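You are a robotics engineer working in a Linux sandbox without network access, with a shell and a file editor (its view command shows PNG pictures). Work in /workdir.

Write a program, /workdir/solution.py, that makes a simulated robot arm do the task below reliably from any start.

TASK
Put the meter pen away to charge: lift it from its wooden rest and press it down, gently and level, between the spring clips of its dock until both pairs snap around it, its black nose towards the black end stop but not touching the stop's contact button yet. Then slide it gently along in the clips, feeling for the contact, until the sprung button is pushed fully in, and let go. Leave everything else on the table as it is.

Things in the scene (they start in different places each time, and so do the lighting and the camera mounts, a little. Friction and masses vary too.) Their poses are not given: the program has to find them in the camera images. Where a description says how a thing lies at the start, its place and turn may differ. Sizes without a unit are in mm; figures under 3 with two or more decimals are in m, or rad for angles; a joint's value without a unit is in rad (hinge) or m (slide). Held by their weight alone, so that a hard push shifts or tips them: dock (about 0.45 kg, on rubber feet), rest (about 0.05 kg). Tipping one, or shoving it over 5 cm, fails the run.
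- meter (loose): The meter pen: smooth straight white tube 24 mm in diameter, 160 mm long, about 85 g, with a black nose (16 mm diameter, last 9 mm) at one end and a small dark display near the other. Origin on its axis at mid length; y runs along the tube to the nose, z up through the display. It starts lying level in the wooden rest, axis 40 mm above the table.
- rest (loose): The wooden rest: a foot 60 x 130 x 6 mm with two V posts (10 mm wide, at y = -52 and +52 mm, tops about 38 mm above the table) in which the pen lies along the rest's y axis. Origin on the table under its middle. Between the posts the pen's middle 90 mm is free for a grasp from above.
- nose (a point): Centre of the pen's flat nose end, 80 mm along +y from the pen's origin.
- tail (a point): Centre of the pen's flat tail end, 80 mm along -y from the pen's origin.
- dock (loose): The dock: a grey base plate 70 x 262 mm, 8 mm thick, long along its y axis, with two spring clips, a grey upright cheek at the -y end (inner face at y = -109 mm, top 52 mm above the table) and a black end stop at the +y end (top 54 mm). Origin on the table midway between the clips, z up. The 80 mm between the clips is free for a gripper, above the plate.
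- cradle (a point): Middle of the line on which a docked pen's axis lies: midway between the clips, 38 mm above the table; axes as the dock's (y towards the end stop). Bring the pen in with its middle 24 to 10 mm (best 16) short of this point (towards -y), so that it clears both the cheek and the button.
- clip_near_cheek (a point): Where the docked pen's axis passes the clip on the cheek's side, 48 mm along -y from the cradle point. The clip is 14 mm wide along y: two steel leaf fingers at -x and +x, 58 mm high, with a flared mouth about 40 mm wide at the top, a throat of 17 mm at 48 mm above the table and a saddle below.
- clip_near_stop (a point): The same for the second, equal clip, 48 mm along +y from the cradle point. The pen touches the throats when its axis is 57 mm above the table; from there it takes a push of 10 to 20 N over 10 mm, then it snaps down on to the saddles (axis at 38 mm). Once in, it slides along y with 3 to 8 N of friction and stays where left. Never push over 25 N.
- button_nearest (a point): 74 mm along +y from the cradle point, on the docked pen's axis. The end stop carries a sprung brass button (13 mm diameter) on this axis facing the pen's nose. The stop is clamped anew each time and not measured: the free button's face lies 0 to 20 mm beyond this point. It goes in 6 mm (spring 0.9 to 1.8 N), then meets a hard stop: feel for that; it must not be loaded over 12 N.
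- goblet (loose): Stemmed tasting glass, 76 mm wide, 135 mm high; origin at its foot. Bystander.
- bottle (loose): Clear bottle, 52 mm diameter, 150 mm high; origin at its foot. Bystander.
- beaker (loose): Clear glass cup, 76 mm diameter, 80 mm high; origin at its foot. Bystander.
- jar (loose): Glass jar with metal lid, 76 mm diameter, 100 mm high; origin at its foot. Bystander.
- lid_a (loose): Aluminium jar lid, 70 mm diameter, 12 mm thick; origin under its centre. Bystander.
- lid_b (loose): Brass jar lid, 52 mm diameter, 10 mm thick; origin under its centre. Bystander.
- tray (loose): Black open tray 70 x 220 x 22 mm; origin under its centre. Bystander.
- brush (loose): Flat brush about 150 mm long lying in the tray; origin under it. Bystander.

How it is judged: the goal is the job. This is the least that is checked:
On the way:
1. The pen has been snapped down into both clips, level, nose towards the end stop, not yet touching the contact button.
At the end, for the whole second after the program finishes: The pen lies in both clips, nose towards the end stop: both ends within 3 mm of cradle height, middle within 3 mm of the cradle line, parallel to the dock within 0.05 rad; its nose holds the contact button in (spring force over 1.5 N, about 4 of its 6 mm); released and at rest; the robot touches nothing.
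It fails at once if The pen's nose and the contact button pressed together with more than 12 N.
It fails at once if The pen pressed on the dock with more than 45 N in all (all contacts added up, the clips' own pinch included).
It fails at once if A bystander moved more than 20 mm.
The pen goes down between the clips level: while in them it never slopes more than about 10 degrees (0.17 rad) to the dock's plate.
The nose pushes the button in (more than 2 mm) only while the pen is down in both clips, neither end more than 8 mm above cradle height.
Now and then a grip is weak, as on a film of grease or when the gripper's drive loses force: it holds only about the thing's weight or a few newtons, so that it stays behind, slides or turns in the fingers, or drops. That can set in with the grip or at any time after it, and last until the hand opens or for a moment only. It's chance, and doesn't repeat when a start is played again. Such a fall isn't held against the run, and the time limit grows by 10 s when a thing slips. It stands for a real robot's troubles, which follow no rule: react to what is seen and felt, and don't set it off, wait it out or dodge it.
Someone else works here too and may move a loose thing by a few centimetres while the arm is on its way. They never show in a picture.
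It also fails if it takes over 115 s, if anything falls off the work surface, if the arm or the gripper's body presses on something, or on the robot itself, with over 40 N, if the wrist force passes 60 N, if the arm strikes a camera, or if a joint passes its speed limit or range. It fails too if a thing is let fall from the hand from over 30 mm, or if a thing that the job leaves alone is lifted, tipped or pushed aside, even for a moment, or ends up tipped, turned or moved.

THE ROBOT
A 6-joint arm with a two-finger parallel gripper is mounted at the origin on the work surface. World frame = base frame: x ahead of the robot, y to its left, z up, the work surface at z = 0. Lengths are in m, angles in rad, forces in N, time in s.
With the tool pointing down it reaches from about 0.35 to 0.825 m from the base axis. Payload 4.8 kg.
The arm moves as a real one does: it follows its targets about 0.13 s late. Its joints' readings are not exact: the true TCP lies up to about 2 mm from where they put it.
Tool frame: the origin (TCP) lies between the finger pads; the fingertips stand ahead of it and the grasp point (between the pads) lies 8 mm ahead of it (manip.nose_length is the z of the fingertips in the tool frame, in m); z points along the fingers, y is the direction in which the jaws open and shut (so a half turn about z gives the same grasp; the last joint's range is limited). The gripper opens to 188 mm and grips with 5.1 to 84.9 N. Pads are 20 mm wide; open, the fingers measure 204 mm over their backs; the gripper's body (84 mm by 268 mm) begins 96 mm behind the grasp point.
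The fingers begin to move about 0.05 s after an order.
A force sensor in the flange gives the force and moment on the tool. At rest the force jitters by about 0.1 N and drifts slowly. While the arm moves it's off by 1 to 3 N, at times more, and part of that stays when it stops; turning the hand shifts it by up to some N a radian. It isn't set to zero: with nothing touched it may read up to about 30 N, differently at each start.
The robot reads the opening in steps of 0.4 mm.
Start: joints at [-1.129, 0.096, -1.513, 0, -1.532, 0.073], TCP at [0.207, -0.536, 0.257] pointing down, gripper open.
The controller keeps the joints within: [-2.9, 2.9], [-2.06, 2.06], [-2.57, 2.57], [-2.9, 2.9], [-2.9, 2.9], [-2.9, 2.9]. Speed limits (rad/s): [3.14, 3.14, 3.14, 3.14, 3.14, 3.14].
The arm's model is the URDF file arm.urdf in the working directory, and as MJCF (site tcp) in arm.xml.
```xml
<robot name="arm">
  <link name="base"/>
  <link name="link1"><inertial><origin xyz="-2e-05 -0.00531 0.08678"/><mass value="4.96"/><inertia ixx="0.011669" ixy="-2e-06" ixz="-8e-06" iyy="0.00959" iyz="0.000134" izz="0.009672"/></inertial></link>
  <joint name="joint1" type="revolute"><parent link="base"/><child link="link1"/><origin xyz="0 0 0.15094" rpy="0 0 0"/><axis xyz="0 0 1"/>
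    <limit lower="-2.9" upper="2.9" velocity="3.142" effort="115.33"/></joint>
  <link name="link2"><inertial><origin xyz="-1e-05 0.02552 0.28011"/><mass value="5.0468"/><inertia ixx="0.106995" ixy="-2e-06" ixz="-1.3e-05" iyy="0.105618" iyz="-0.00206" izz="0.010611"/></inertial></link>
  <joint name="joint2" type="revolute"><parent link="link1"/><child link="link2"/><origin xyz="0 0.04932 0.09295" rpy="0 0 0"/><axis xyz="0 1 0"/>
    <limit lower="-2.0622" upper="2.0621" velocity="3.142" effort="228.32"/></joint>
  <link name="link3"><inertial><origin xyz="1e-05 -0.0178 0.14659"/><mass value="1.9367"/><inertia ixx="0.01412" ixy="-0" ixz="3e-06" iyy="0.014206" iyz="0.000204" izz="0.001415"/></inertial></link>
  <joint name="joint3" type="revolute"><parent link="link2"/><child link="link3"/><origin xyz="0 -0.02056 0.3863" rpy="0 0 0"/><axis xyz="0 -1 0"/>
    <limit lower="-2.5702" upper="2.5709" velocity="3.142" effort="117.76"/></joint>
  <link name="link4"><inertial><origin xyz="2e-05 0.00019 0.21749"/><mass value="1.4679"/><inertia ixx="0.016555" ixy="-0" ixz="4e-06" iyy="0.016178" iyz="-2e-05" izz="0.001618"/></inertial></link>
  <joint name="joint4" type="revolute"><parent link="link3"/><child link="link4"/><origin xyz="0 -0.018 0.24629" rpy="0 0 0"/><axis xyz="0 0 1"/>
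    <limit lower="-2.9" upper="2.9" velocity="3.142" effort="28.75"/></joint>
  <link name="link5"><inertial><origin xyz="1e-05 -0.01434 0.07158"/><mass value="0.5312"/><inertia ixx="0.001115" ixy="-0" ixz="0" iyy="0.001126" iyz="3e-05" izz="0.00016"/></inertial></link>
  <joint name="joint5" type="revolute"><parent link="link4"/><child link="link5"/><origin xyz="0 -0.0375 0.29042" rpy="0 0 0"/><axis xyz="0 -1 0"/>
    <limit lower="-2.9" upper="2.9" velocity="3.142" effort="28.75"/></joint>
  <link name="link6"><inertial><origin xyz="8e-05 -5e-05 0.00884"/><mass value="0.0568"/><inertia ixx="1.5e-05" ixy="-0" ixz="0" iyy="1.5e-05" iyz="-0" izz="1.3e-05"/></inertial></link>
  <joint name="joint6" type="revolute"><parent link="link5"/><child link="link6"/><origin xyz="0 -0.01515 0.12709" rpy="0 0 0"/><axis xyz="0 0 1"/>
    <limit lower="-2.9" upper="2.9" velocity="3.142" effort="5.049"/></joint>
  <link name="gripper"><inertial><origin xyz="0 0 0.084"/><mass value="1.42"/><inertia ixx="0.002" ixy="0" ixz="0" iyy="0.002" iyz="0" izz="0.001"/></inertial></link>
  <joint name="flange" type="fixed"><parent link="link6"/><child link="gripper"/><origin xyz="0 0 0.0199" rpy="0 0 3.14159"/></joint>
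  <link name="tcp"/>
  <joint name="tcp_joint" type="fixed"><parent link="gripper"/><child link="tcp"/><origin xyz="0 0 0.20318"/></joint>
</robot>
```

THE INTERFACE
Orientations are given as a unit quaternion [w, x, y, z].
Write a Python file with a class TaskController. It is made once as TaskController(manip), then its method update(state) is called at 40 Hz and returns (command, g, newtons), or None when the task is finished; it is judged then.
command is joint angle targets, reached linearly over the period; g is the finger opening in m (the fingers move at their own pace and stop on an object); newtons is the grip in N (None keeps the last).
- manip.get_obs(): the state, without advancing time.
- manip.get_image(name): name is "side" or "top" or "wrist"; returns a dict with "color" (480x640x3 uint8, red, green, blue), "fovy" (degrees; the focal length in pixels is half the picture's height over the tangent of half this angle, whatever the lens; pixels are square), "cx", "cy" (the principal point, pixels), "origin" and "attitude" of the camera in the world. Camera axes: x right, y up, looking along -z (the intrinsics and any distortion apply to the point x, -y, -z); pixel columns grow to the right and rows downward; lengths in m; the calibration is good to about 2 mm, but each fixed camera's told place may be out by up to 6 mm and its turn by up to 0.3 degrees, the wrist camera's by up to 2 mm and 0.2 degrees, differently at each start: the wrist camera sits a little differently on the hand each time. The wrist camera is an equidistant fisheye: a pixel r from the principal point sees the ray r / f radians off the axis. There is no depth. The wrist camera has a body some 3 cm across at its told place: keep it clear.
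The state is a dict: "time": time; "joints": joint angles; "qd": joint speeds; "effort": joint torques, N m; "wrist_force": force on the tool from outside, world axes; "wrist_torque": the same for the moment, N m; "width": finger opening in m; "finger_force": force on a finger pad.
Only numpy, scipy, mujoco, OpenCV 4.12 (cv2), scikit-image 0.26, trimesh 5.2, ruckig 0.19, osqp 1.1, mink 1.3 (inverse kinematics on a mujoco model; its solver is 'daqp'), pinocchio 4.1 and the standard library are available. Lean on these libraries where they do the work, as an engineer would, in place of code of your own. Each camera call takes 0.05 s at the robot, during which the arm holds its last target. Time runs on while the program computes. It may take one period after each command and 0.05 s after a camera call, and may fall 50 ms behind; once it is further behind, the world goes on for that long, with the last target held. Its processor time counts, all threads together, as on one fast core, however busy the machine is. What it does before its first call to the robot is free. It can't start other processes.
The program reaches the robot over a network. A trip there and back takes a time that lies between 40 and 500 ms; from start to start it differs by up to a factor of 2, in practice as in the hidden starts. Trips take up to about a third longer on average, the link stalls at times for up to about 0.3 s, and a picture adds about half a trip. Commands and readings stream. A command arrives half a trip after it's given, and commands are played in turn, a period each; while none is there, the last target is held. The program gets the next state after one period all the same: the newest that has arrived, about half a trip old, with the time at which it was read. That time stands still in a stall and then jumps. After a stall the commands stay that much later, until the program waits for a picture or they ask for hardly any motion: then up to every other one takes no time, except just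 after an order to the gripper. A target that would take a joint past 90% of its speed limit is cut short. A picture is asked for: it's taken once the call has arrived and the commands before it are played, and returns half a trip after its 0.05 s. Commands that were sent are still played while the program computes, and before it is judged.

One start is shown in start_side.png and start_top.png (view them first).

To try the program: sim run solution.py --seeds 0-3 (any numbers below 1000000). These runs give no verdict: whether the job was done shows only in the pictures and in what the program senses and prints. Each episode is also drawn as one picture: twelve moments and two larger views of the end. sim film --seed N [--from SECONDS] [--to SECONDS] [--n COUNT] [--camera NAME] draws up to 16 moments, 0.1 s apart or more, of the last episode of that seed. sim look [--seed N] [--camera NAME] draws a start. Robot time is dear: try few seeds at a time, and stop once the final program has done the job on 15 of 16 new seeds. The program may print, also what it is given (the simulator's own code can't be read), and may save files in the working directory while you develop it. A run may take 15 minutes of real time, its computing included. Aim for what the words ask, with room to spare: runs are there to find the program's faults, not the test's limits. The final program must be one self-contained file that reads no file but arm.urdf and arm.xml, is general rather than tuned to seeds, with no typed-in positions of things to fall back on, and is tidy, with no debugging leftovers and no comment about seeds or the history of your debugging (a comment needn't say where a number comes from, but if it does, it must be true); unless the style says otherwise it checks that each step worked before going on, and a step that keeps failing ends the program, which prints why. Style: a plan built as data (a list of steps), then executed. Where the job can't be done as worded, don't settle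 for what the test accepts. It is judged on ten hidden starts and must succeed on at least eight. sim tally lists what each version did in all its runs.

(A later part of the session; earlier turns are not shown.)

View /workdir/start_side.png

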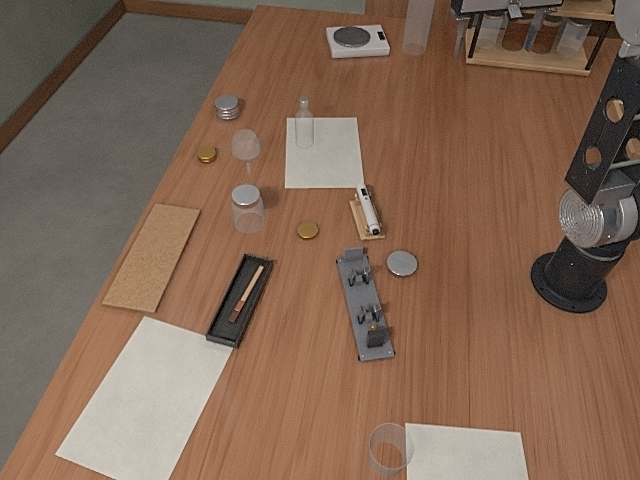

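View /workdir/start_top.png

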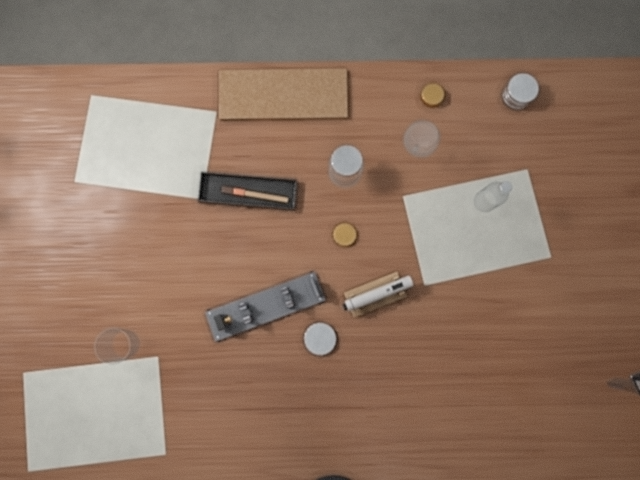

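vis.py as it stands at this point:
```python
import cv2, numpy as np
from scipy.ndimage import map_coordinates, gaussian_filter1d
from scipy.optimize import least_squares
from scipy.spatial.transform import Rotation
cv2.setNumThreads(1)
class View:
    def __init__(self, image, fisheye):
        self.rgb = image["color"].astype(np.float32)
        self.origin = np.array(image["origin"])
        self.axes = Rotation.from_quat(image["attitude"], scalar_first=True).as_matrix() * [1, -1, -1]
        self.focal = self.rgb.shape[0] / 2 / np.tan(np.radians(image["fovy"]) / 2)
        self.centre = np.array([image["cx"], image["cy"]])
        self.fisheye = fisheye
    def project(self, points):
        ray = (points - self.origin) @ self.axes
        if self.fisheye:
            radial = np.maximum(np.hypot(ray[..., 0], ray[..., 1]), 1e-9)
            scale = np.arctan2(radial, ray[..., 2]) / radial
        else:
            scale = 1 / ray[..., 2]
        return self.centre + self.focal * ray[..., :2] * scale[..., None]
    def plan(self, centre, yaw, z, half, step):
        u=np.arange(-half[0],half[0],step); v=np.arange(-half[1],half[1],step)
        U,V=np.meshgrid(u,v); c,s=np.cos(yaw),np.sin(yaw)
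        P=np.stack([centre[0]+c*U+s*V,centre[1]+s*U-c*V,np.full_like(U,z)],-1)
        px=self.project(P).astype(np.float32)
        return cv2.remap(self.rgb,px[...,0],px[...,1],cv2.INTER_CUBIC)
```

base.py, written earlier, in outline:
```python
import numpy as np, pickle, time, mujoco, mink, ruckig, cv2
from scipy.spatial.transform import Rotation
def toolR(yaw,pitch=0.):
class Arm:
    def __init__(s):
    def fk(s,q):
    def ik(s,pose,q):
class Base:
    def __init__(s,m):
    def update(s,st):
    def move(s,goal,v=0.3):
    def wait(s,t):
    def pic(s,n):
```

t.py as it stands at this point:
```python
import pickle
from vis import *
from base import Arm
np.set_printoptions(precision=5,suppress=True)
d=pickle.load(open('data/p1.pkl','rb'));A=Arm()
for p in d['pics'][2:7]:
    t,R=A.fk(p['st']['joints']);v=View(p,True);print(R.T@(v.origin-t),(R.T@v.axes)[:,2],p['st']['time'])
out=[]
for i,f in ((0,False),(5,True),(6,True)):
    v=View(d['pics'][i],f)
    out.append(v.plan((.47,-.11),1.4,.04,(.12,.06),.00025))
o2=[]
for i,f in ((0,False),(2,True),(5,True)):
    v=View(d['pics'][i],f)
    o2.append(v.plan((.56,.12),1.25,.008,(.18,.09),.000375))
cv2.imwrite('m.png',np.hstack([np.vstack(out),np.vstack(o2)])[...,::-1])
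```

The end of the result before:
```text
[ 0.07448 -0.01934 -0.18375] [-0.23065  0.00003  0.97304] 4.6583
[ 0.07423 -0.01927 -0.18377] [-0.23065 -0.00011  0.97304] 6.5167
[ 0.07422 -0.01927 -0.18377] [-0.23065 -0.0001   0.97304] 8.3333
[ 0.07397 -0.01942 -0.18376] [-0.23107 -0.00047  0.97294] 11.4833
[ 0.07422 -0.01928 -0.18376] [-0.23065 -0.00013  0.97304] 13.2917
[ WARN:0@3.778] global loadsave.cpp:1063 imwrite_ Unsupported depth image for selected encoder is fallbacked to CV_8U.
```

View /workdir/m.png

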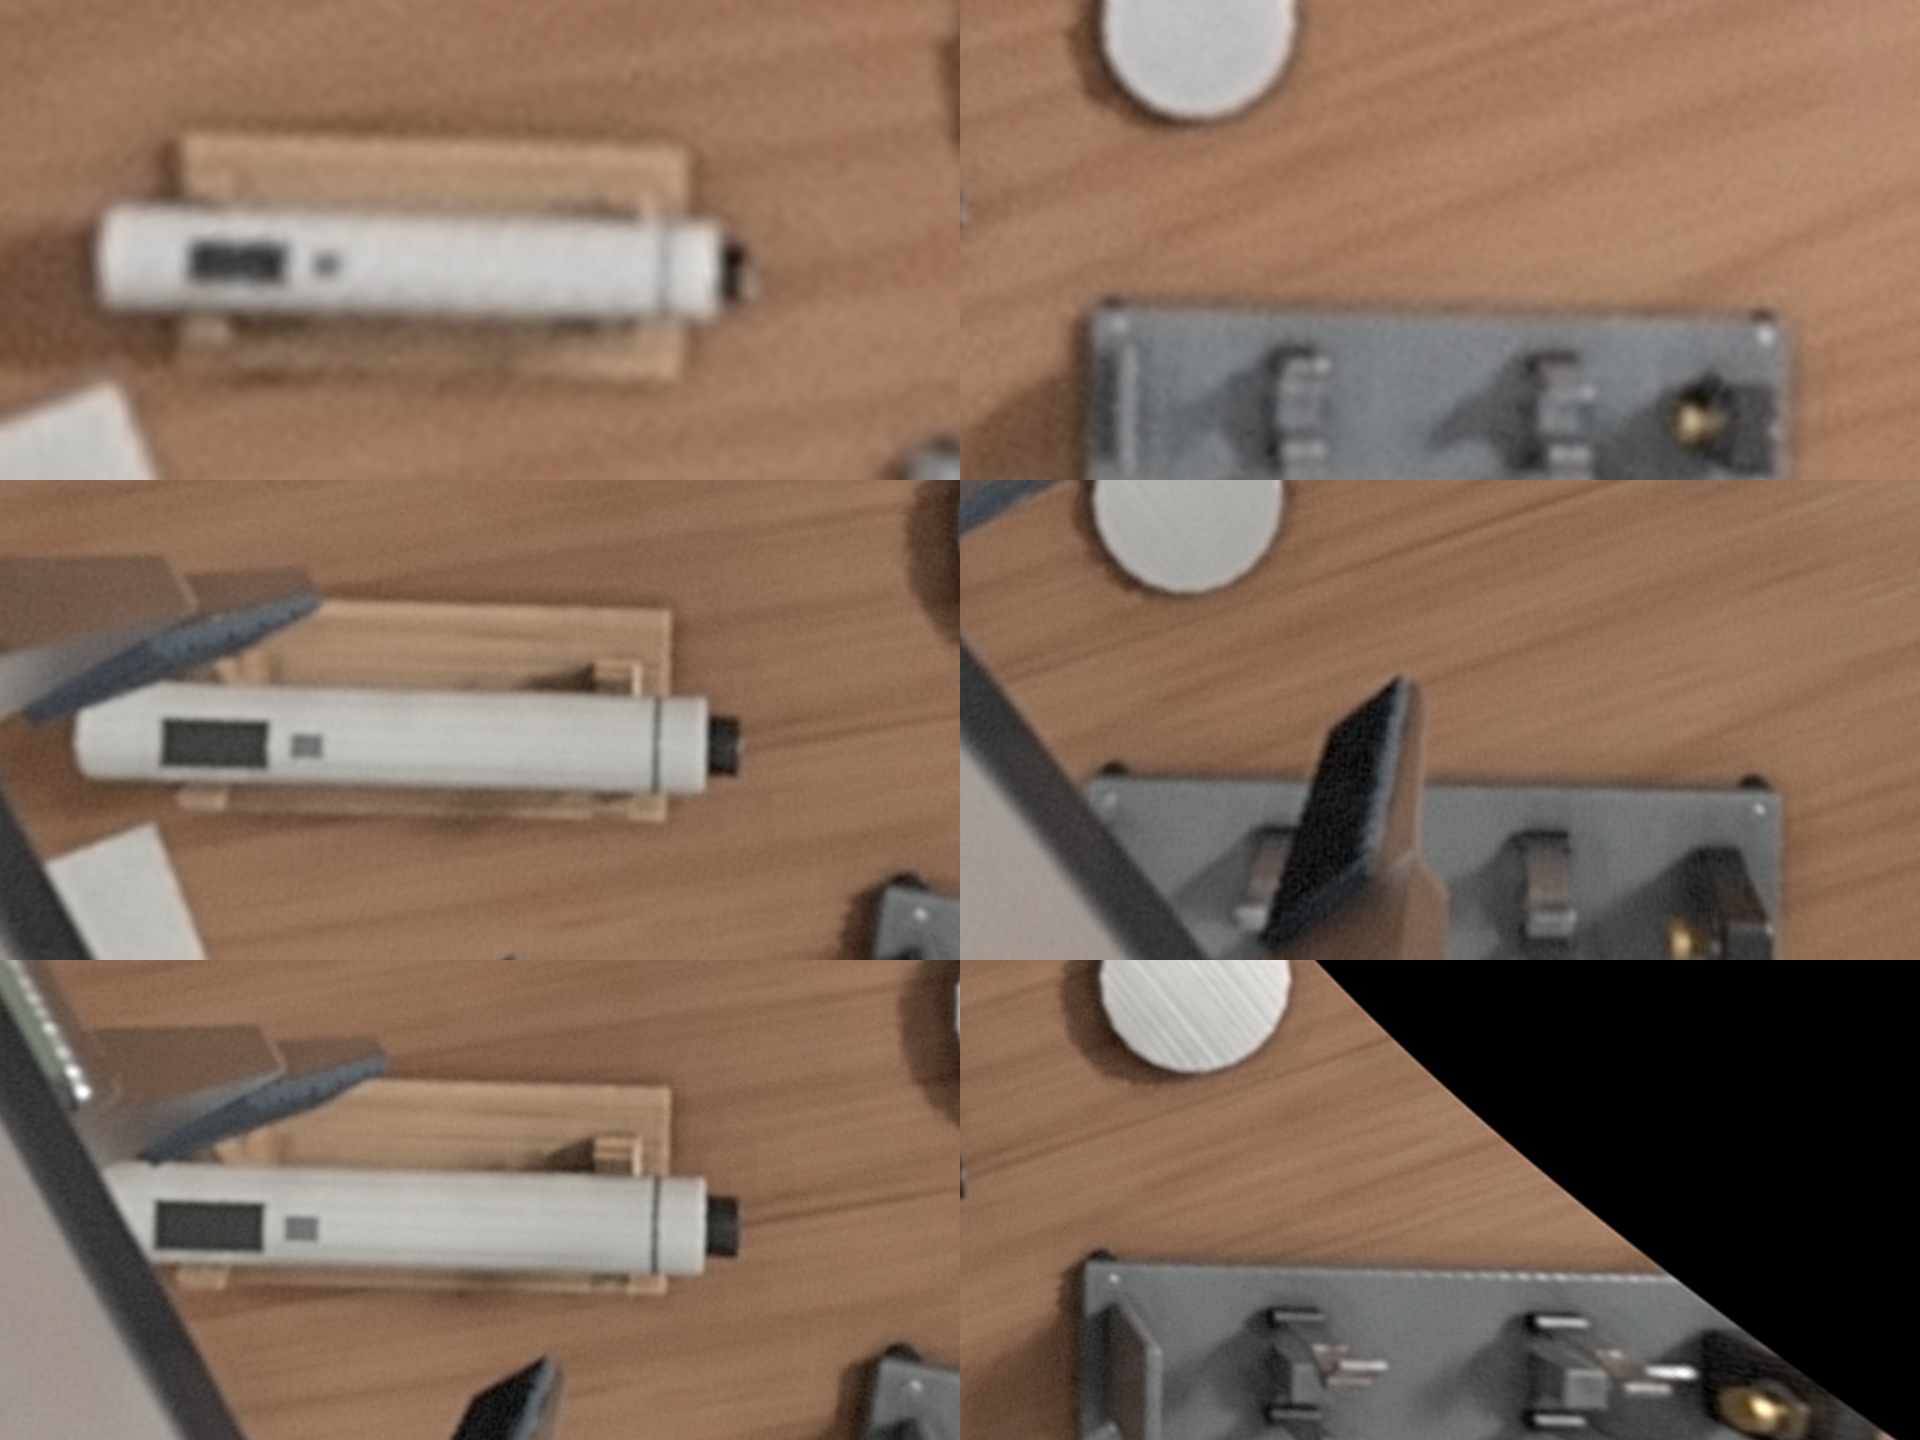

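```bash
cd /workdir; cat > vis.py <<'E'
import cv2
import numpy as np
from scipy.ndimage import gaussian_filter1d, map_coordinates
from scipy.optimize import least_squares
from scipy.spatial.transform import Rotation

cv2.setNumThreads(1)
MM = 1e-3
UP = np.array([0.0, 0.0, 1.0])
PEN_RADIUS, NOSE_RADIUS = 12 * MM, 8 * MM
PEN_HALF, SHOULDER, RING = 80 * MM, 71 * MM, 58.5 * MM
PLATE_HALF_WIDTH, PLATE_ENDS, PLATE_TOP = 35 * MM, (-129 * MM, 133 * MM), 8 * MM


def frame(yaw, slope=0.0):
    """Rows: the unit vectors along, to the left of and above a line with this heading and slope."""
    return Rotation.from_euler("ZY", [yaw, -slope]).as_matrix().T


class View:
    """One picture with its calibration, reduced to the channels that tell the things apart."""

    def __init__(self, image, hand=None):
        self.rgb = rgb = image["color"].astype(np.float32)
        self.origin = np.array(image["origin"])
        self.axes = Rotation.from_quat(image["attitude"], scalar_first=True).as_matrix() * [1, -1, -1]
        self.focal = rgb.shape[0] / 2 / np.tan(np.radians(image["fovy"]) / 2)
        self.centre = np.array([image["cx"], image["cy"]])
        self.hand = hand
        total = rgb.sum(axis=2)
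        self.light = total / np.median(total[:300])
        self.white = rgb.min(axis=2) * 3 / np.median(total[:300])
        self.warm = (rgb[..., 0] - rgb[..., 2]) / (total + 30)

    def project(self, points):
        ray = (points - self.origin) @ self.axes
        if self.hand is None:
            scale = 1 / ray[..., 2]
        else:
            radial = np.maximum(np.hypot(ray[..., 0], ray[..., 1]), 1e-9)
            scale = np.arctan2(radial, ray[..., 2]) / radial
        return self.centre + self.focal * ray[..., :2] * scale[..., None]

    def sees(self, points):
        """Which points are in the picture and not behind the gripper's body or fingers."""
        pixel = self.project(points)
        seen = np.all((pixel > 3) & (pixel < np.array(self.light.shape[::-1]) - 4), axis=-1)
        if self.hand is not None:
            tcp, axes, width = self.hand
            eye = (self.origin - tcp) @ axes
            ray = (points - self.origin) @ axes
            seen &= ray[..., 0] > -0.61 * ray[..., 2]
            for z in np.arange(-70, 20, 8) * MM:
                at = eye + ray * ((z - eye[2]) / ray[..., 2])[..., None]
                outward = np.abs(at[..., 1]) - width / 2
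                thickness = 14 * MM + 0.3 * (19 * MM - z)
                seen &= ~((np.abs(at[..., 0]) < 15 * MM) & (outward > -2 * MM) & (outward < thickness))
        return seen


def sweep(view, channels, score, centre, radius, z, yaws, count=1):
    """Slide and turn a template over the plane at height z; return the best (score, x, y, yaw)s."""
    step, margin = 2 * MM, 75
    half = int(radius / step) + margin
    grid = np.arange(-half, half + 1) * step
    points = np.stack([*np.meshgrid(centre[0] + grid, centre[1] + grid), np.full((len(grid),) * 2, z)], axis=-1)
    pixel = view.project(points).astype(np.float32)
    plan = cv2.remap(np.dstack(channels).astype(np.float32), pixel, None, cv2.INTER_LINEAR)
    seen = view.sees(points)
    plan[~seen] = np.median(plan[seen], axis=0)
    size = len(grid) - 2 * margin
    found = []
    for yaw in yaws:
        turned = cv2.warpAffine(plan, cv2.getRotationMatrix2D((half, half), np.degrees(yaw), 1), plan.shape[:2])
        sums = [cv2.integral(c, sdepth=cv2.CV_32F) for c in cv2.split(turned)]

        def mean(channel, along, across):
            u0, u1, v0, v1 = (margin + round(e * MM / step + 0.5) for e in (*along, *across))
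            s = sums[channel]
            return (s[v1:v1 + size, u1:u1 + size] - s[v0:v0 + size, u1:u1 + size]
                    - s[v1:v1 + size, u0:u0 + size] + s[v0:v0 + size, u0:u0 + size]) / ((u1 - u0) * (v1 - v0))

        _, best, _, at = cv2.minMaxLoc(score(mean))
        shift = (np.array(at) + margin - half) * step @ frame(yaw)[:2, :2]
        found.append((best, *(centre[:2] + shift), yaw))
    return sorted(found, reverse=True)[:count]


def search_pen(view, centre, radius, z, yaws, count=1):
    """A white bar, darker to its sides, with a black spot at one end."""
    def score(mean):
        tube = np.minimum.reduce([mean(0, part, (-7, 7)) for part in ((-77, -63), (-15, 25), (25, 65))])
        flank = np.maximum(mean(0, (-60, 66), (15, 23)), mean(0, (-60, 66), (-23, -15)))
        nose = mean(0, (73, 79), (-5, 5))
        around = np.minimum.reduce([mean(0, (73, 81), (13, 21)), mean(0, (73, 81), (-21, -13)),
                                    mean(0, (85, 93), (-5, 5))])
        return np.minimum(tube - nose, 1) + (tube - flank) + np.minimum(around - nose, 0.5) + np.minimum(tube, 0.2)
    return sweep(view, [np.log(view.white + 0.1)], score, centre, radius, z, yaws, count)


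def search_dock(view, centre, radius, yaws):
    """A grey plate; the end with the brass button and the black stop is the front."""
    light, warm = (cv2.GaussianBlur(c, (0, 0), 1) for c in (view.light, view.warm))
    grey = np.clip((0.12 - warm) / 0.06, 0, 1) * np.clip((light - 0.35) / 0.25, 0, 1) * np.clip((1.5 - light) / 0.25, 0, 1)

    def score(mean):
        plate = mean(0, (-129, 133), (-35, 35))
        sides = mean(0, (-129, 133), (39, 51)) + mean(0, (-129, 133), (-51, -39))
        ends = mean(0, (137, 147), (-35, 35)) + mean(0, (-143, -133), (-35, 35))
        stop = mean(0, (-105, -71), (-11, 11)) - mean(0, (81, 121), (-11, 11))
        return plate - 0.4 * sides - 0.15 * ends + 0.2 * stop
    return sweep(view, [grey], score, centre, radius, PLATE_TOP, yaws)[0]


def pen_edges(pose, view):
    """The pen's outline as (channel, kind, points, direction in which the channel falls)."""
    middle = pose[:3]
    along, left, _ = frame(*pose[3:])
    eye = view.origin - middle
    towards = eye - (eye @ along) * along
    distance = np.linalg.norm(towards)
    towards /= distance
    side = np.cross(towards, along)
    edges = []
    lean = PEN_RADIUS / distance
    for sign in (1, -1):
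        out = lean * towards + sign * np.sqrt(1 - lean ** 2) * side
        edges.append((view.white, "step", middle + PEN_RADIUS * out + np.outer(np.linspace(-76, 68, 37) * MM, along), out))

    def arc(at, radius, span):
        angle = np.linspace(-span, span, 9)
        return middle + at * along + radius * (np.outer(np.cos(angle), towards) + np.outer(np.sin(angle), side))
    edges.append((view.white, "line", arc(RING, PEN_RADIUS, 0.8), along))
    edges.append((view.white, "step", arc(SHOULDER, PEN_RADIUS if eye @ along < SHOULDER else NOSE_RADIUS, 0.5), along))
    edges.append((view.white, "step", arc(-PEN_HALF, PEN_RADIUS, 0.8), -along))
    return edges


def dock_edges(pose, view):
    """The base plate's outline: its upper edge, or its lower one where the side face shows."""
    along, left, _ = frame(pose[2])
    origin = np.array([*pose[:2], 0.0])
    edges = []
    rims = [(sign * left, PLATE_HALF_WIDTH, np.outer(np.linspace(-114, 118, 40) * MM, along)) for sign in (1, -1)]
    rims += [(np.sign(end) * along, abs(end), np.outer(np.linspace(-24, 24, 13) * MM, left)) for end in PLATE_ENDS]
    for out, offset, run in rims:
        z = PLATE_TOP if (view.origin - origin) @ out < offset else 0.0
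        edges.append((view.cool, "step", origin + offset * out + run + z * UP, out))
    return edges


def find_edge(view, channel, kind, points, direction, reach):
    """Look across each model point for the edge; return its pixel, the search direction and a weight."""
    pixel = view.project(points)
    normal = view.project(points + MM * direction) - pixel
    normal /= np.linalg.norm(normal, axis=1, keepdims=True)
    offsets = np.arange(-reach - 3, reach + 3.01, 0.5)
    line = pixel[:, None] + offsets[:, None] * normal[:, None]
    profile = map_coordinates(channel, [line[..., 1], line[..., 0]], order=1, mode="nearest")
    if kind == "step":
        response = -4 * gaussian_filter1d(profile, 1.6, order=1, mode="nearest")
    else:
        response = 12 * gaussian_filter1d(profile, 1.6, order=2, mode="nearest")
    peak = 6 + np.argmax(response[:, 6:-6] * (1 - 0.3 * (offsets[6:-6] / reach) ** 2), axis=1)
    before, top, after = (response[np.arange(len(peak)), peak + k] for k in (-1, 0, 1))
    shift = np.clip((after - before) / np.maximum(2 * (2 * top - before - after), 1e-6), -1, 1)
    weight = np.clip((top - 0.06) / 0.2, 0, 1)
    return pixel + (offsets[peak] + 0.5 * shift)[:, None] * normal, normal, weight


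def fit(views, model, guess, spread, reaches=(10, 6, 3, 2)):
    """Pull a model's outline on to the pictures' edges; return the pose and the share of edge that fits."""
    pose = guess = np.array(guess, float)
    for reach in reaches:
        marks = []
        for view in views:
            edges = model(pose, view)
            found, normal, weight = map(np.concatenate, zip(*(find_edge(view, *edge, reach) for edge in edges)))
            seen = view.sees(np.vstack([edge[2] for edge in edges]))
            marks.append((view, found[seen], normal[seen], weight[seen], seen))
        weight = np.concatenate([mark[3] for mark in marks])

        def errors(pose):
            return np.concatenate([
                np.sum((view.project(np.vstack([edge[2] for edge in model(pose, view)])[seen]) - found) * normal, axis=1)
                for view, found, normal, _, seen in marks])

        scale = reach / 4
        robust = lambda e: np.sign(e) * scale * np.sqrt(np.log1p((e / scale) ** 2))
        pose = least_squares(lambda p: np.r_[weight * robust(errors(p)), (p - guess) / spread], pose,
                             x_scale=np.minimum(spread, 0.01), max_nfev=12, ftol=1e-4).x
    return pose, np.sum((np.abs(errors(pose)) < 1) & (weight > 0.3)) / max(len(weight), 30)


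def draw(view, model, pose, zoom=3):
    im = cv2.resize(view.rgb[..., ::-1].astype(np.uint8), None, fx=zoom, fy=zoom, interpolation=cv2.INTER_CUBIC)
    for e in model(pose, view):
        for p, s in zip(view.project(e[2]), view.sees(e[2])):
            cv2.circle(im, tuple(np.round((p + .5) * zoom - .5).astype(int).tolist()), 1, (0, 255, 0) if s else (0, 0, 255), -1)
    return im
E
sed -i 's/^        self.warm = .*/&\n        self.cool = -5 * self.warm/' vis.py
cat > t.py <<'E'
import pickle,time
from vis import *
from base import Arm
np.set_printoptions(precision=4,suppress=True)
d=pickle.load(open('data/p1.pkl','rb'));A=Arm()
top=d['pics'][0]; ims=[]
Y=np.radians(np.arange(0,360,6))
for i in range(40):
    im=dict(top,color=cv2.imread(f'looks/top_{i}.png')[...,::-1]); v=View(im)
    t=time.process_time()
    p=search_pen(v,np.array([.55,0]),.42,.04,Y,60); k=search_dock(v,np.array([.55,0]),.42,Y)
    other=[q for q in p if np.hypot(q[1]-p[0][1],q[2]-p[0][2])>.03 or np.cos(q[3]-p[0][3])<0][0]
    k2=search_dock(v,np.array(k[1:3]),.03,[k[3]+np.pi])
    print(i,np.array(p[0]),round(other[0],2),np.array(k),round(k2[0],2),round(time.process_time()-t,2))
    o=np.ascontiguousarray(im['color'][...,::-1])
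    for q,z,l in((p[0],.04,.08),(k,.008,.13)):
        c=np.array([q[1],q[2],z]);a=frame(q[3])[0]*l
        e=v.project(np.array([c-a,c+a])).round().astype(int);cv2.arrowedLine(o,tuple(e[0].tolist()),tuple(e[1].tolist()),(0,255,0),1)
    ims.append(o[160:380,120:520])
cv2.imwrite('m.png',np.vstack([np.hstack(ims[i:i+5]) for i in range(0,40,5)]))
E
python t.py
```

View /workdir/m.png

```text
0 [ 2.0843  0.4709 -0.1222  1.3614] 1.68 [0.9944 0.6176 0.0979 1.2566] 0.9 1.96
1 [ 1.8998  0.5657 -0.2683  1.885 ] 1.73 [0.9783 0.4567 0.119  1.885 ] 0.94 1.42
2 [ 2.083   0.418  -0.3609  1.2566] 1.75 [1.0197 0.5133 0.2559 1.2566] 0.83 1.56
3 [ 1.9289  0.4782 -0.2619  1.4661] 1.68 [0.9858 0.568  0.074  1.5708] 0.86 1.52
4 [ 2.0366  0.5885 -0.1208  1.9897] 1.73 [0.9996 0.5754 0.2336 1.2566] 0.85 1.45
5 [ 2.0645  0.578  -0.268   1.5708] 1.76 [0.9211 0.5408 0.3147 1.4661] 0.72 1.39
6 [ 1.6373  0.4844 -0.3327  1.6755] 1.58 [1.0008 0.6055 0.2797 1.4661] 0.9 1.4
7 [ 2.1787  0.536  -0.3037  2.0944] 1.7 [0.9787 0.5193 0.2212 1.3614] 0.83 1.52
8 [ 2.1184  0.4659 -0.2817  1.0472] 1.69 [0.9535 0.5328 0.254  1.7802] 0.85 1.43
9 [1.7699 0.8217 0.2963 3.7699] 1.72 [1.0007 0.6186 0.1966 1.7802] 0.86 1.31
10 [ 1.9787  0.4526 -0.1646  1.1519] 1.54 [1.0016 0.537  0.2187 1.2566] 0.8 1.46
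11 [ 2.0911  0.4209 -0.3724  2.0944] 1.76 [0.9658 0.4922 0.1975 1.2566] 0.83 1.39
12 [ 2.0531  0.5237 -0.2065  1.9897] 1.77 [0.9821 0.6137 0.1746 1.3614] 0.8 1.51
13 [ 1.9633  0.6457 -0.1239  2.4086] 1.59 [0.935  0.5389 0.1496 1.3614] 0.88 1.38
14 [ 2.0918  0.571  -0.1479  2.1991] 1.73 [0.9778 0.6651 0.1512 1.7802] 0.88 1.43
15 [ 1.8096  0.5428 -0.2396  1.9897] 1.59 [0.9795 0.5309 0.2712 1.2566] 0.84 1.39
16 [ 2.062   0.4238 -0.3206  1.4661] 1.82 [0.9775 0.5804 0.1557 1.4661] 0.84 1.42
17 [ 1.7885  0.5191 -0.2502  1.9897] 1.44 [0.9948 0.5715 0.2049 1.4661] 0.88 1.31
18 [ 2.1529  0.408  -0.3418  0.9425] 1.81 [1.0263 0.6128 0.1415 1.2566] 0.88 1.45
19 [ 2.1859  0.4148 -0.2915  1.4661] 1.52 [0.9751 0.441  0.2794 1.2566] 0.83 1.39
20 [ 1.6942  0.5844 -0.3081  1.6755] 1.68 [0.9994 0.482  0.074  1.5708] 0.88 1.31
21 [ 1.9338  0.6479 -0.1816  1.7802] 1.4 [0.9917 0.5671 0.1627 1.2566] 0.85 1.39
22 [ 2.0018  0.4769 -0.1705  1.3614] 1.78 [0.9945 0.6318 0.2358 1.6755] 0.86 1.58
23 [ 1.8349  0.512  -0.356   1.5708] 1.79 [0.9893 0.533  0.1612 1.2566] 0.89 1.57
24 [ 1.9789  0.4475 -0.2506  1.2566] 1.69 [0.9907 0.428  0.202  1.5708] 0.9 1.46
25 [1.6196 0.8228 0.2915 3.6652] 1.52 [0.9459 0.5196 0.0555 1.4661] 0.91 1.45
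26 [ 1.9629  0.5543 -0.2894  1.7802] 1.66 [0.9889 0.5859 0.1365 1.6755] 0.89 1.42
27 [ 2.0284  0.6382 -0.2691  1.1519] 1.7 [0.9449 0.4857 0.0389 1.4661] 0.88 1.58
28 [ 1.9883  0.5534 -0.1377  1.3614] 1.79 [0.9238 0.5616 0.3075 1.2566] 0.85 1.58
29 [ 1.8752  0.384  -0.3431  0.6283] 1.69 [0.9413 0.4968 0.1444 1.4661] 0.84 1.42
30 [ 2.0273  0.6295 -0.1835  1.9897] 1.62 [1.0075 0.472  0.1487 1.6755] 0.87 1.22
31 [ 1.8093  0.5127 -0.3254  1.885 ] 1.75 [0.9645 0.5    0.176  1.5708] 0.84 1.34
32 [ 1.8859  0.5614 -0.0847  1.9897] 1.69 [1.0093 0.495  0.2612 1.4661] 0.87 1.29
33 [ 2.2311  0.5385 -0.1758  1.0472] 1.78 [1.021  0.4523 0.1271 1.3614] 0.89 1.22
34 [ 1.8423  0.6166 -0.2323  1.6755] 1.34 [0.977  0.4241 0.2221 1.6755] 0.83 1.22
35 [ 1.9732  0.5373 -0.3191  1.6755] 1.53 [1.0002 0.4318 0.1698 1.885 ] 0.89 1.36
36 [ 1.8888  0.4867 -0.1624  1.2566] 1.66 [1.0131 0.493  0.185  1.4661] 0.9 1.36
37 [ 2.125   0.596  -0.19    1.5708] 1.72 [0.9398 0.5959 0.0611 1.6755] 0.89 1.3
38 [ 1.7456  0.5244 -0.3279  1.1519] 1.52 [0.9606 0.4539 0.0724 1.6755] 0.82 1.52
39 [ 2.2282  0.4795 -0.2072  1.7802] 1.81 [0.981  0.5917 0.1867 1.4661] 0.83 2.1
```

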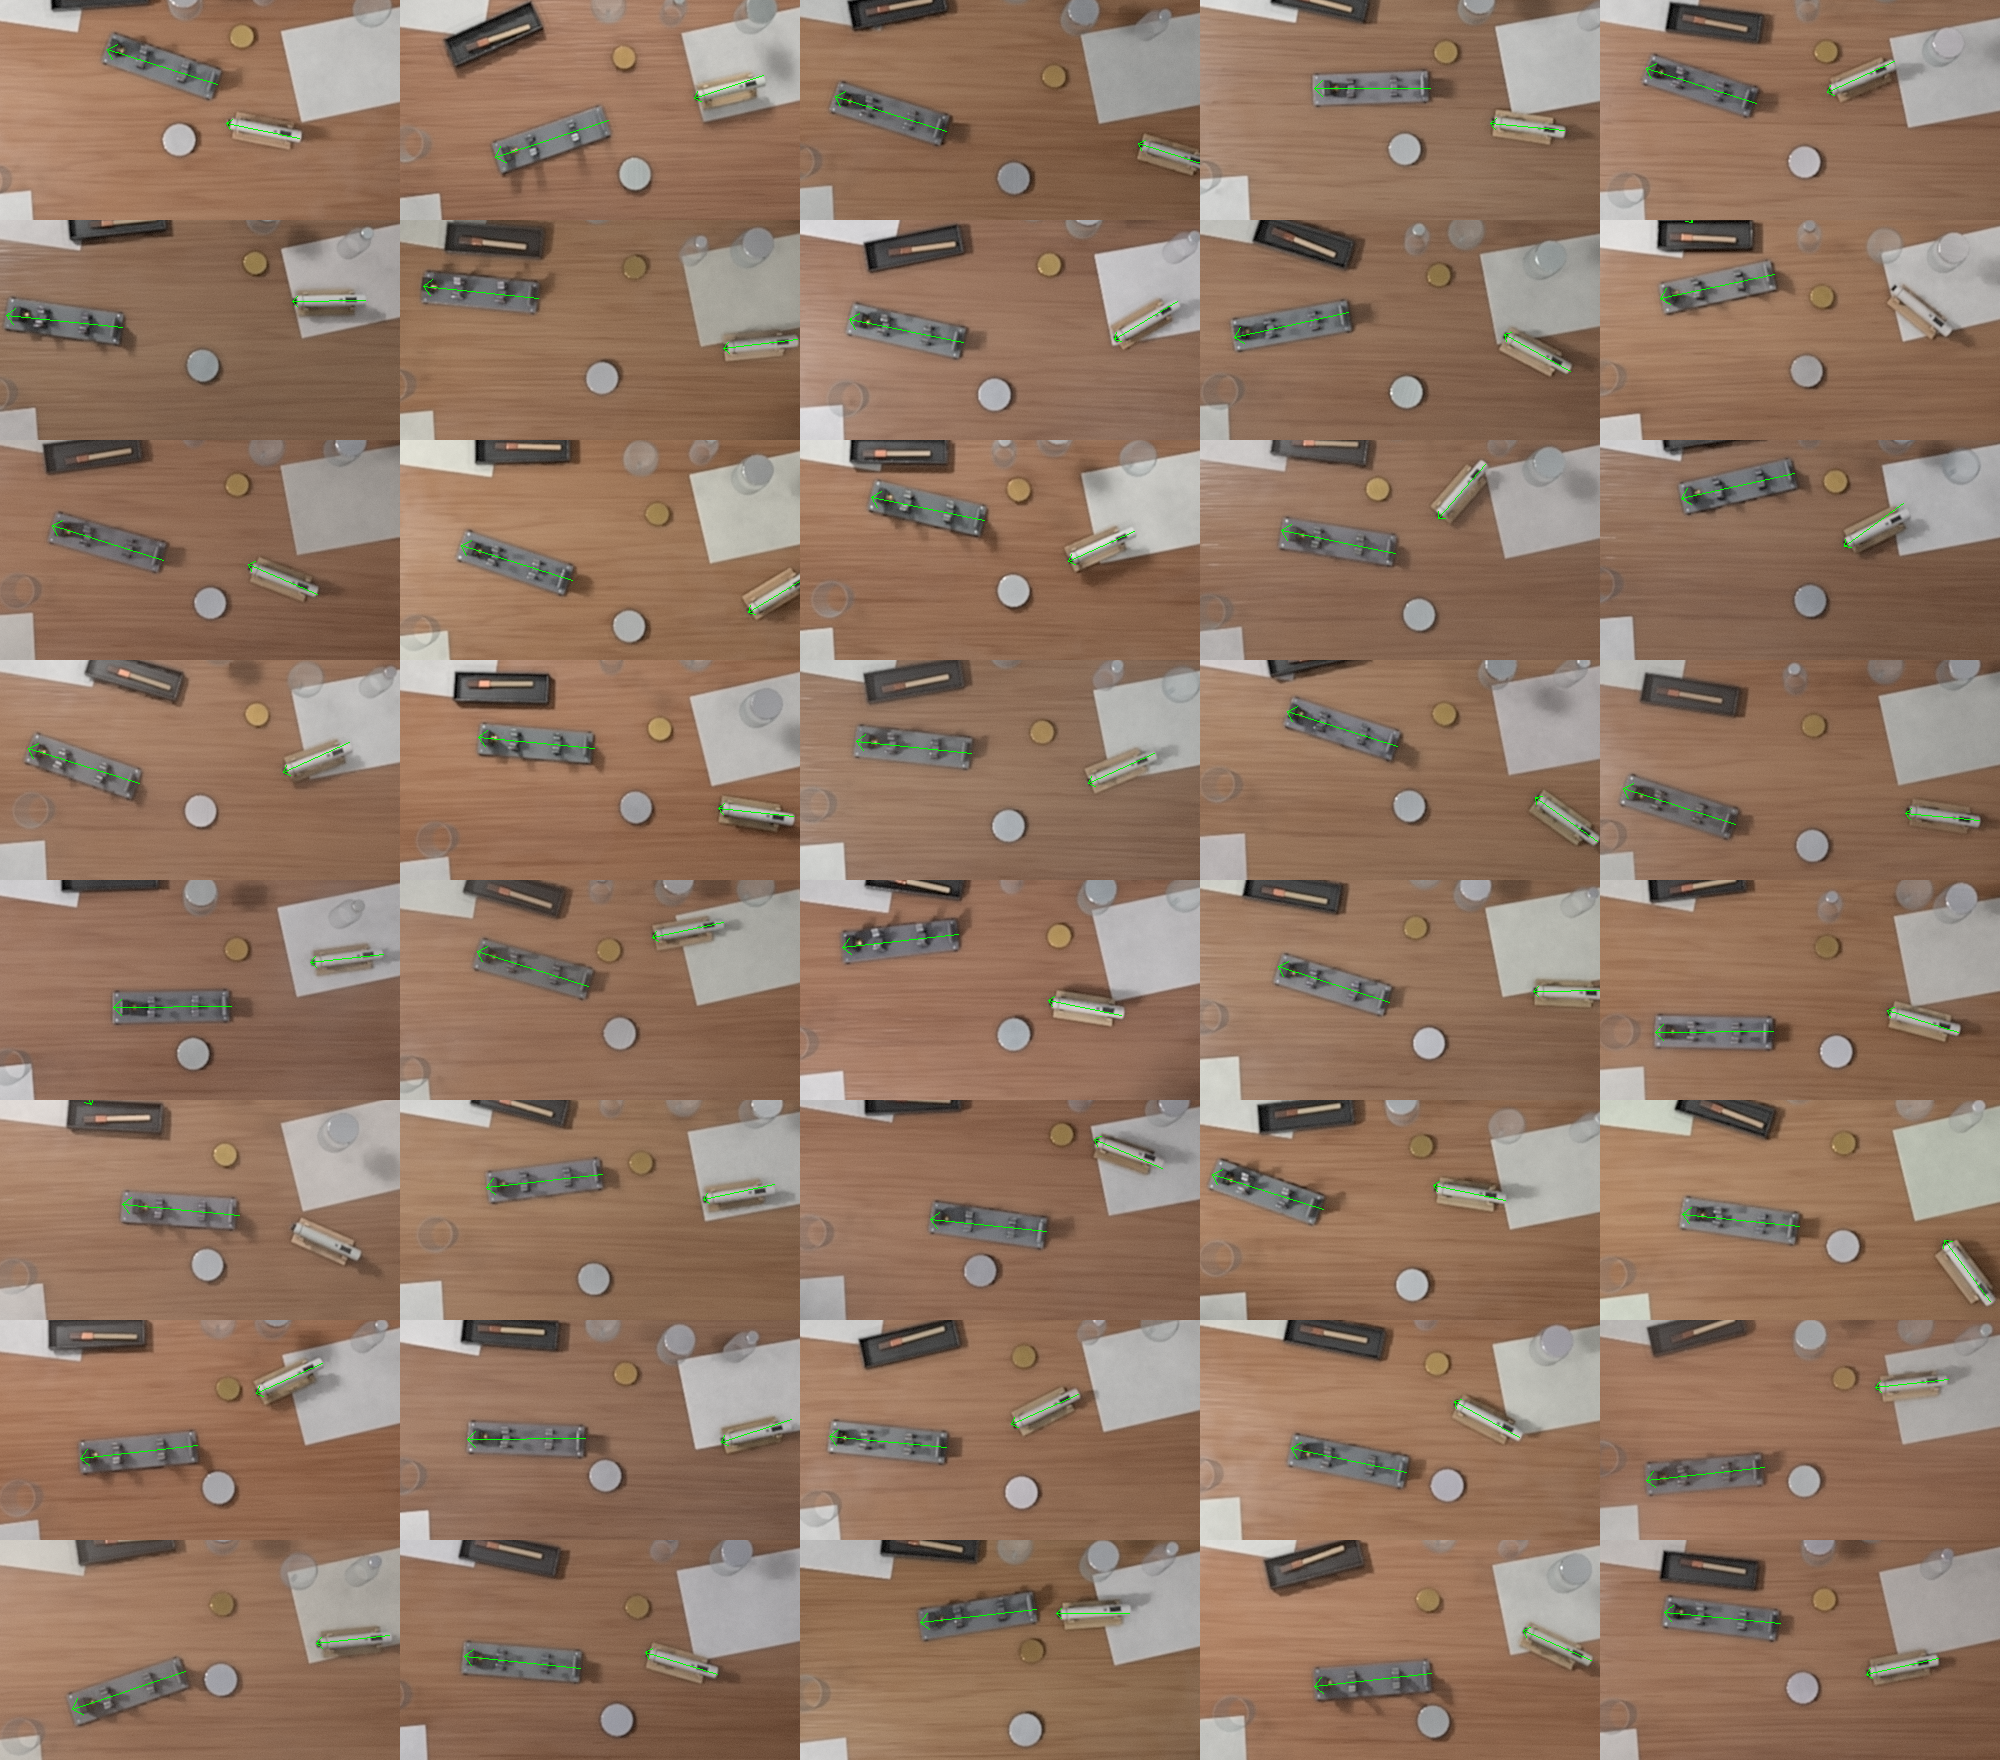

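```bash
cd /workdir; python - <<'E'
s=open('vis.py').read()
s=s.replace("""        return np.minimum(tube - nose, 1) + (tube - flank) + np.minimum(around - nose, 0.5) + np.minimum(tube, 0.2)
""","""        display = mean(0, (-53, -37), (-5, 5))
        return (np.minimum(tube - nose, 0.7) + 2 * np.minimum(tube - flank, 0.5) + np.minimum(around - nose, 0.4)
                + np.clip(tube - display, 0, 0.5) + np.minimum(tube, 0.2))
""")
s=s.replace("""        stop = mean(0, (-105, -71), (-11, 11)) - mean(0, (81, 121), (-11, 11))
        return plate - 0.4 * sides - 0.15 * ends + 0.2 * stop
    return sweep(view, [grey],""","""        stop = mean(1, (81, 117), (-9, 9)) - mean(1, (-113, -77), (-9, 9))
        return plate - 0.4 * sides - 0.15 * ends + 0.3 * np.clip(stop, -0.5, 0.5)
    return sweep(view, [grey, np.clip(3 * warm, 0, 0.6) - np.clip(view.white, 0, 1)],""")
s=s.replace("""    return sorted(found, reverse=True)[:count]
""","""    distinct = []
    for one in sorted(found, reverse=True):
        if all(np.hypot(one[1] - o[1], one[2] - o[2]) > 0.03 or np.cos(one[3] - o[3]) < 0 for o in distinct):
            distinct.append(one)
    return distinct[:count]
""")
open('vis.py','w').write(s)
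E
cat > t.py <<'E'
import pickle,time
from vis import *
from base import Arm
np.set_printoptions(precision=3,suppress=True,linewidth=200)
d=pickle.load(open('data/p1.pkl','rb'));A=Arm()
top=d['pics'][0]; ims=[]
Y=np.radians(np.arange(0,360,6))
for i in range(40):
    im=dict(top,color=cv2.imread(f'looks/top_{i}.png')[...,::-1]); v=View(im)
    t=time.process_time()
    p=search_pen(v,np.array([.55,0]),.42,.04,Y,3); k=search_dock(v,np.array([.55,0]),.42,Y)
    k2=search_dock(v,np.array(k[1:3]),.03,[k[3]+np.pi])
    q=[(round(c[0],2),round(float(fit([v],pen_edges,[c[1],c[2],.04,c[3],0],np.array([.01,.01,.003,.1,.01]),(3,2))[1]),2)) for c in p]
    print(i,np.array(p[0][1:]),q,np.array(k),round(k2[0],2),round(time.process_time()-t,2))
ims=[]
for i in (5,6):
    p=d['pics'][i]; v=View(p,(*A.fk(p['st']['joints']),p['st']['width']))
    c=search_pen(v,np.array([.47,-.12]),.07,.04,Y)[0]
    for sp in ([.01,.01,1e-4,.1,1e-3],[.01,.01,.02,.1,.2]):
        t=time.process_time();r=fit([v],pen_edges,[c[1],c[2],.04,c[3],0],np.array(sp));print(c,r[0]*1000,r[1],time.process_time()-t)
    ims.append(draw(v,pen_edges,r[0])[400:1150,700:1400])
cv2.imwrite('m.png',np.hstack(ims))
E
python t.py
```

View /workdir/m.png

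```text
0 [ 0.473 -0.123  1.361] [(2.77, 0.98), (1.55, 0.18), (1.44, 0.09)] [1.069 0.618 0.098 1.257] 0.88 1.97
1 [ 0.56 -0.27  1.78] [(2.35, 0.62), (1.87, 0.22), (1.77, 0.21)] [1.076 0.457 0.117 1.885] 0.85 1.55
2 [ 0.416 -0.36   1.257] [(2.75, 0.86), (1.83, 0.14), (1.72, 0.19)] [1.083 0.514 0.258 1.257] 0.82 2.25
3 [ 0.478 -0.262  1.466] [(2.59, 0.91), (1.64, 0.15), (1.52, 0.16)] [1.058 0.568 0.074 1.571] 0.85 2.07
4 [ 0.588 -0.121  1.99 ] [(2.73, 0.82), (1.98, 0.24), (1.41, 0.26)] [1.048 0.576 0.235 1.257] 0.82 1.82
5 [ 0.58  -0.27   1.571] [(2.54, 0.81), (1.91, 0.13), (1.82, 0.2)] [0.984 0.541 0.315 1.466] 0.72 1.63
6 [ 0.484 -0.333  1.676] [(2.29, 0.96), (1.76, 0.35), (1.7, 0.14)] [1.066 0.606 0.282 1.466] 0.89 1.52
7 [ 0.536 -0.304  2.094] [(2.76, 0.92), (1.67, 0.47), (1.47, 0.18)] [1.047 0.519 0.221 1.361] 0.78 1.64
8 [ 0.467 -0.28   1.047] [(2.65, 0.83), (1.85, 0.6), (1.83, 0.22)] [1.049 0.531 0.254 1.78 ] 0.81 1.71
9 [ 0.559 -0.25   0.838] [(2.42, 0.9), (1.88, 0.15), (1.86, 0.21)] [1.087 0.619 0.197 1.78 ] 0.85 1.59
10 [ 0.453 -0.165  1.152] [(2.65, 0.85), (1.49, 0.76), (1.38, 0.07)] [1.062 0.537 0.219 1.257] 0.77 2.13
11 [ 0.423 -0.371  2.094] [(2.78, 0.98), (1.64, 0.89), (1.45, 0.12)] [1.007 0.492 0.198 1.257] 0.85 1.89
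12 [ 0.526 -0.206  1.99 ] [(2.71, 0.62), (1.96, 0.1), (1.82, 0.15)] [1.046 0.614 0.175 1.361] 0.8 1.75
13 [ 0.647 -0.122  2.409] [(2.63, 0.76), (1.51, 0.1), (1.45, 0.11)] [1.01  0.538 0.148 1.361] 0.83 1.53
14 [ 0.571 -0.148  2.199] [(2.65, 0.46), (1.78, 0.13), (1.74, 0.19)] [1.059 0.665 0.151 1.78 ] 0.84 1.55
15 [ 0.54  -0.241  1.885] [(2.42, 0.65), (1.44, 0.1), (1.34, 0.09)] [1.062 0.53  0.274 1.257] 0.83 1.67
16 [ 0.422 -0.32   1.466] [(2.74, 1.0), (1.75, 0.16), (1.7, 0.12)] [1.054 0.58  0.156 1.466] 0.82 1.78
17 [ 0.519 -0.25   1.99 ] [(2.46, 0.92), (1.47, 0.16), (1.28, 0.05)] [1.082 0.572 0.205 1.466] 0.81 2.64
18 [ 0.408 -0.342  0.942] [(2.78, 0.97), (1.65, 0.21), (1.58, 0.16)] [1.087 0.613 0.142 1.257] 0.88 2.06
19 [ 0.415 -0.291  1.466] [(2.8, 0.94), (1.47, 0.82), (1.3, 0.13)] [1.029 0.441 0.279 1.257] 0.81 2.21
20 [ 0.584 -0.308  1.676] [(2.49, 0.81), (1.96, 0.58), (1.62, 0.15)] [1.053 0.482 0.072 1.571] 0.87 1.64
21 [ 0.648 -0.182  1.78 ] [(2.5, 0.83), (1.63, 0.19), (1.39, 0.12)] [1.061 0.566 0.161 1.257] 0.79 1.69
22 [ 0.479 -0.171  1.361] [(2.43, 0.92), (1.93, 0.18), (1.83, 0.37)] [1.076 0.632 0.236 1.676] 0.85 1.83
23 [ 0.51  -0.356  1.571] [(2.65, 0.88), (2.42, 0.55), (1.52, 0.13)] [1.084 0.533 0.161 1.257] 0.84 1.65
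24 [ 0.448 -0.251  1.257] [(2.66, 0.96), (1.91, 0.46), (1.79, 0.15)] [1.096 0.428 0.202 1.571] 0.84 1.93
25 [ 0.447 -0.256  1.152] [(2.19, 0.84), (1.56, 0.21), (1.4, 0.09)] [1.027 0.52  0.055 1.466] 0.88 1.98
26 [ 0.548 -0.29   1.676] [(2.47, 0.83), (1.46, 0.18), (1.34, 0.15)] [1.082 0.586 0.135 1.676] 0.85 1.79
27 [ 0.643 -0.272  1.257] [(2.66, 0.81), (1.71, 0.15), (1.7, 0.14)] [1.034 0.488 0.039 1.466] 0.83 2.51
28 [ 0.553 -0.14   1.361] [(2.61, 0.84), (1.96, 0.19), (1.5, 0.47)] [0.976 0.562 0.307 1.257] 0.8 2.05
29 [ 0.384 -0.343  0.628] [(2.51, 0.93), (1.7, 0.79), (1.67, 0.11)] [1.025 0.497 0.144 1.466] 0.8 1.87
30 [ 0.631 -0.183  1.99 ] [(2.65, 0.7), (1.55, 0.18), (1.52, 0.12)] [1.085 0.472 0.149 1.676] 0.87 3.12
31 [ 0.509 -0.328  1.78 ] [(2.53, 0.82), (2.43, 0.59), (1.59, 0.56)] [1.049 0.5   0.174 1.571] 0.8 1.94
32 [ 0.561 -0.085  1.99 ] [(2.53, 0.95), (1.72, 0.13), (1.4, 0.11)] [1.08  0.495 0.261 1.466] 0.88 1.66
33 [ 0.54  -0.177  1.047] [(2.8, 0.94), (1.78, 0.22), (1.56, 0.86)] [1.075 0.452 0.125 1.361] 0.85 1.91
34 [ 0.617 -0.232  1.676] [(2.48, 0.79), (1.49, 0.15), (1.38, 0.12)] [1.045 0.424 0.222 1.676] 0.8 2.05
35 [ 0.537 -0.319  1.676] [(2.72, 0.9), (2.18, 0.59), (1.39, 0.38)] [1.094 0.432 0.17  1.885] 0.83 1.78
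36 [ 0.487 -0.162  1.257] [(2.58, 0.94), (1.52, 0.87), (1.31, 0.09)] [1.111 0.493 0.185 1.466] 0.85 1.82
37 [ 0.6   -0.192  1.676] [(2.76, 0.94), (1.82, 0.16), (1.68, 0.2)] [1.032 0.596 0.059 1.676] 0.82 1.87
38 [ 0.524 -0.328  1.152] [(2.43, 0.93), (1.87, 0.54), (1.33, 0.23)] [1.025 0.454 0.074 1.676] 0.82 1.88
39 [ 0.481 -0.207  1.78 ] [(2.8, 0.87), (1.52, 0.12), (1.5, 0.22)] [1.058 0.592 0.189 1.466] 0.82 2.15
(2.8000001907348633, np.float64(0.47462141545949627), np.float64(-0.12711635574930938), np.float64(1.361356816555577)) [ 471.652 -124.959   40.    1374.108   -0.071] 0.7978723404255319 0.0679376980000086
(2.8000001907348633, np.float64(0.47462141545949627), np.float64(-0.12711635574930938), np.float64(1.361356816555577)) [ 472.952 -125.988   33.645 1350.636 -105.902] 0.968421052631579 0.04840310199999465
(1.4076735973358154, np.float64(0.4694299770775907), np.float64(-0.1282264861191111), np.float64(4.39822971502571)) [ 470.135 -134.288   39.991 4516.169    0.02 ] 0.7432432432432432 0.10685698000000343
(1.4076735973358154, np.float64(0.4694299770775907), np.float64(-0.1282264861191111), np.float64(4.39822971502571)) [ 477.212 -123.359   22.624 4648.987 -417.982] 0.5841584158415841 0.16489344000000017
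```

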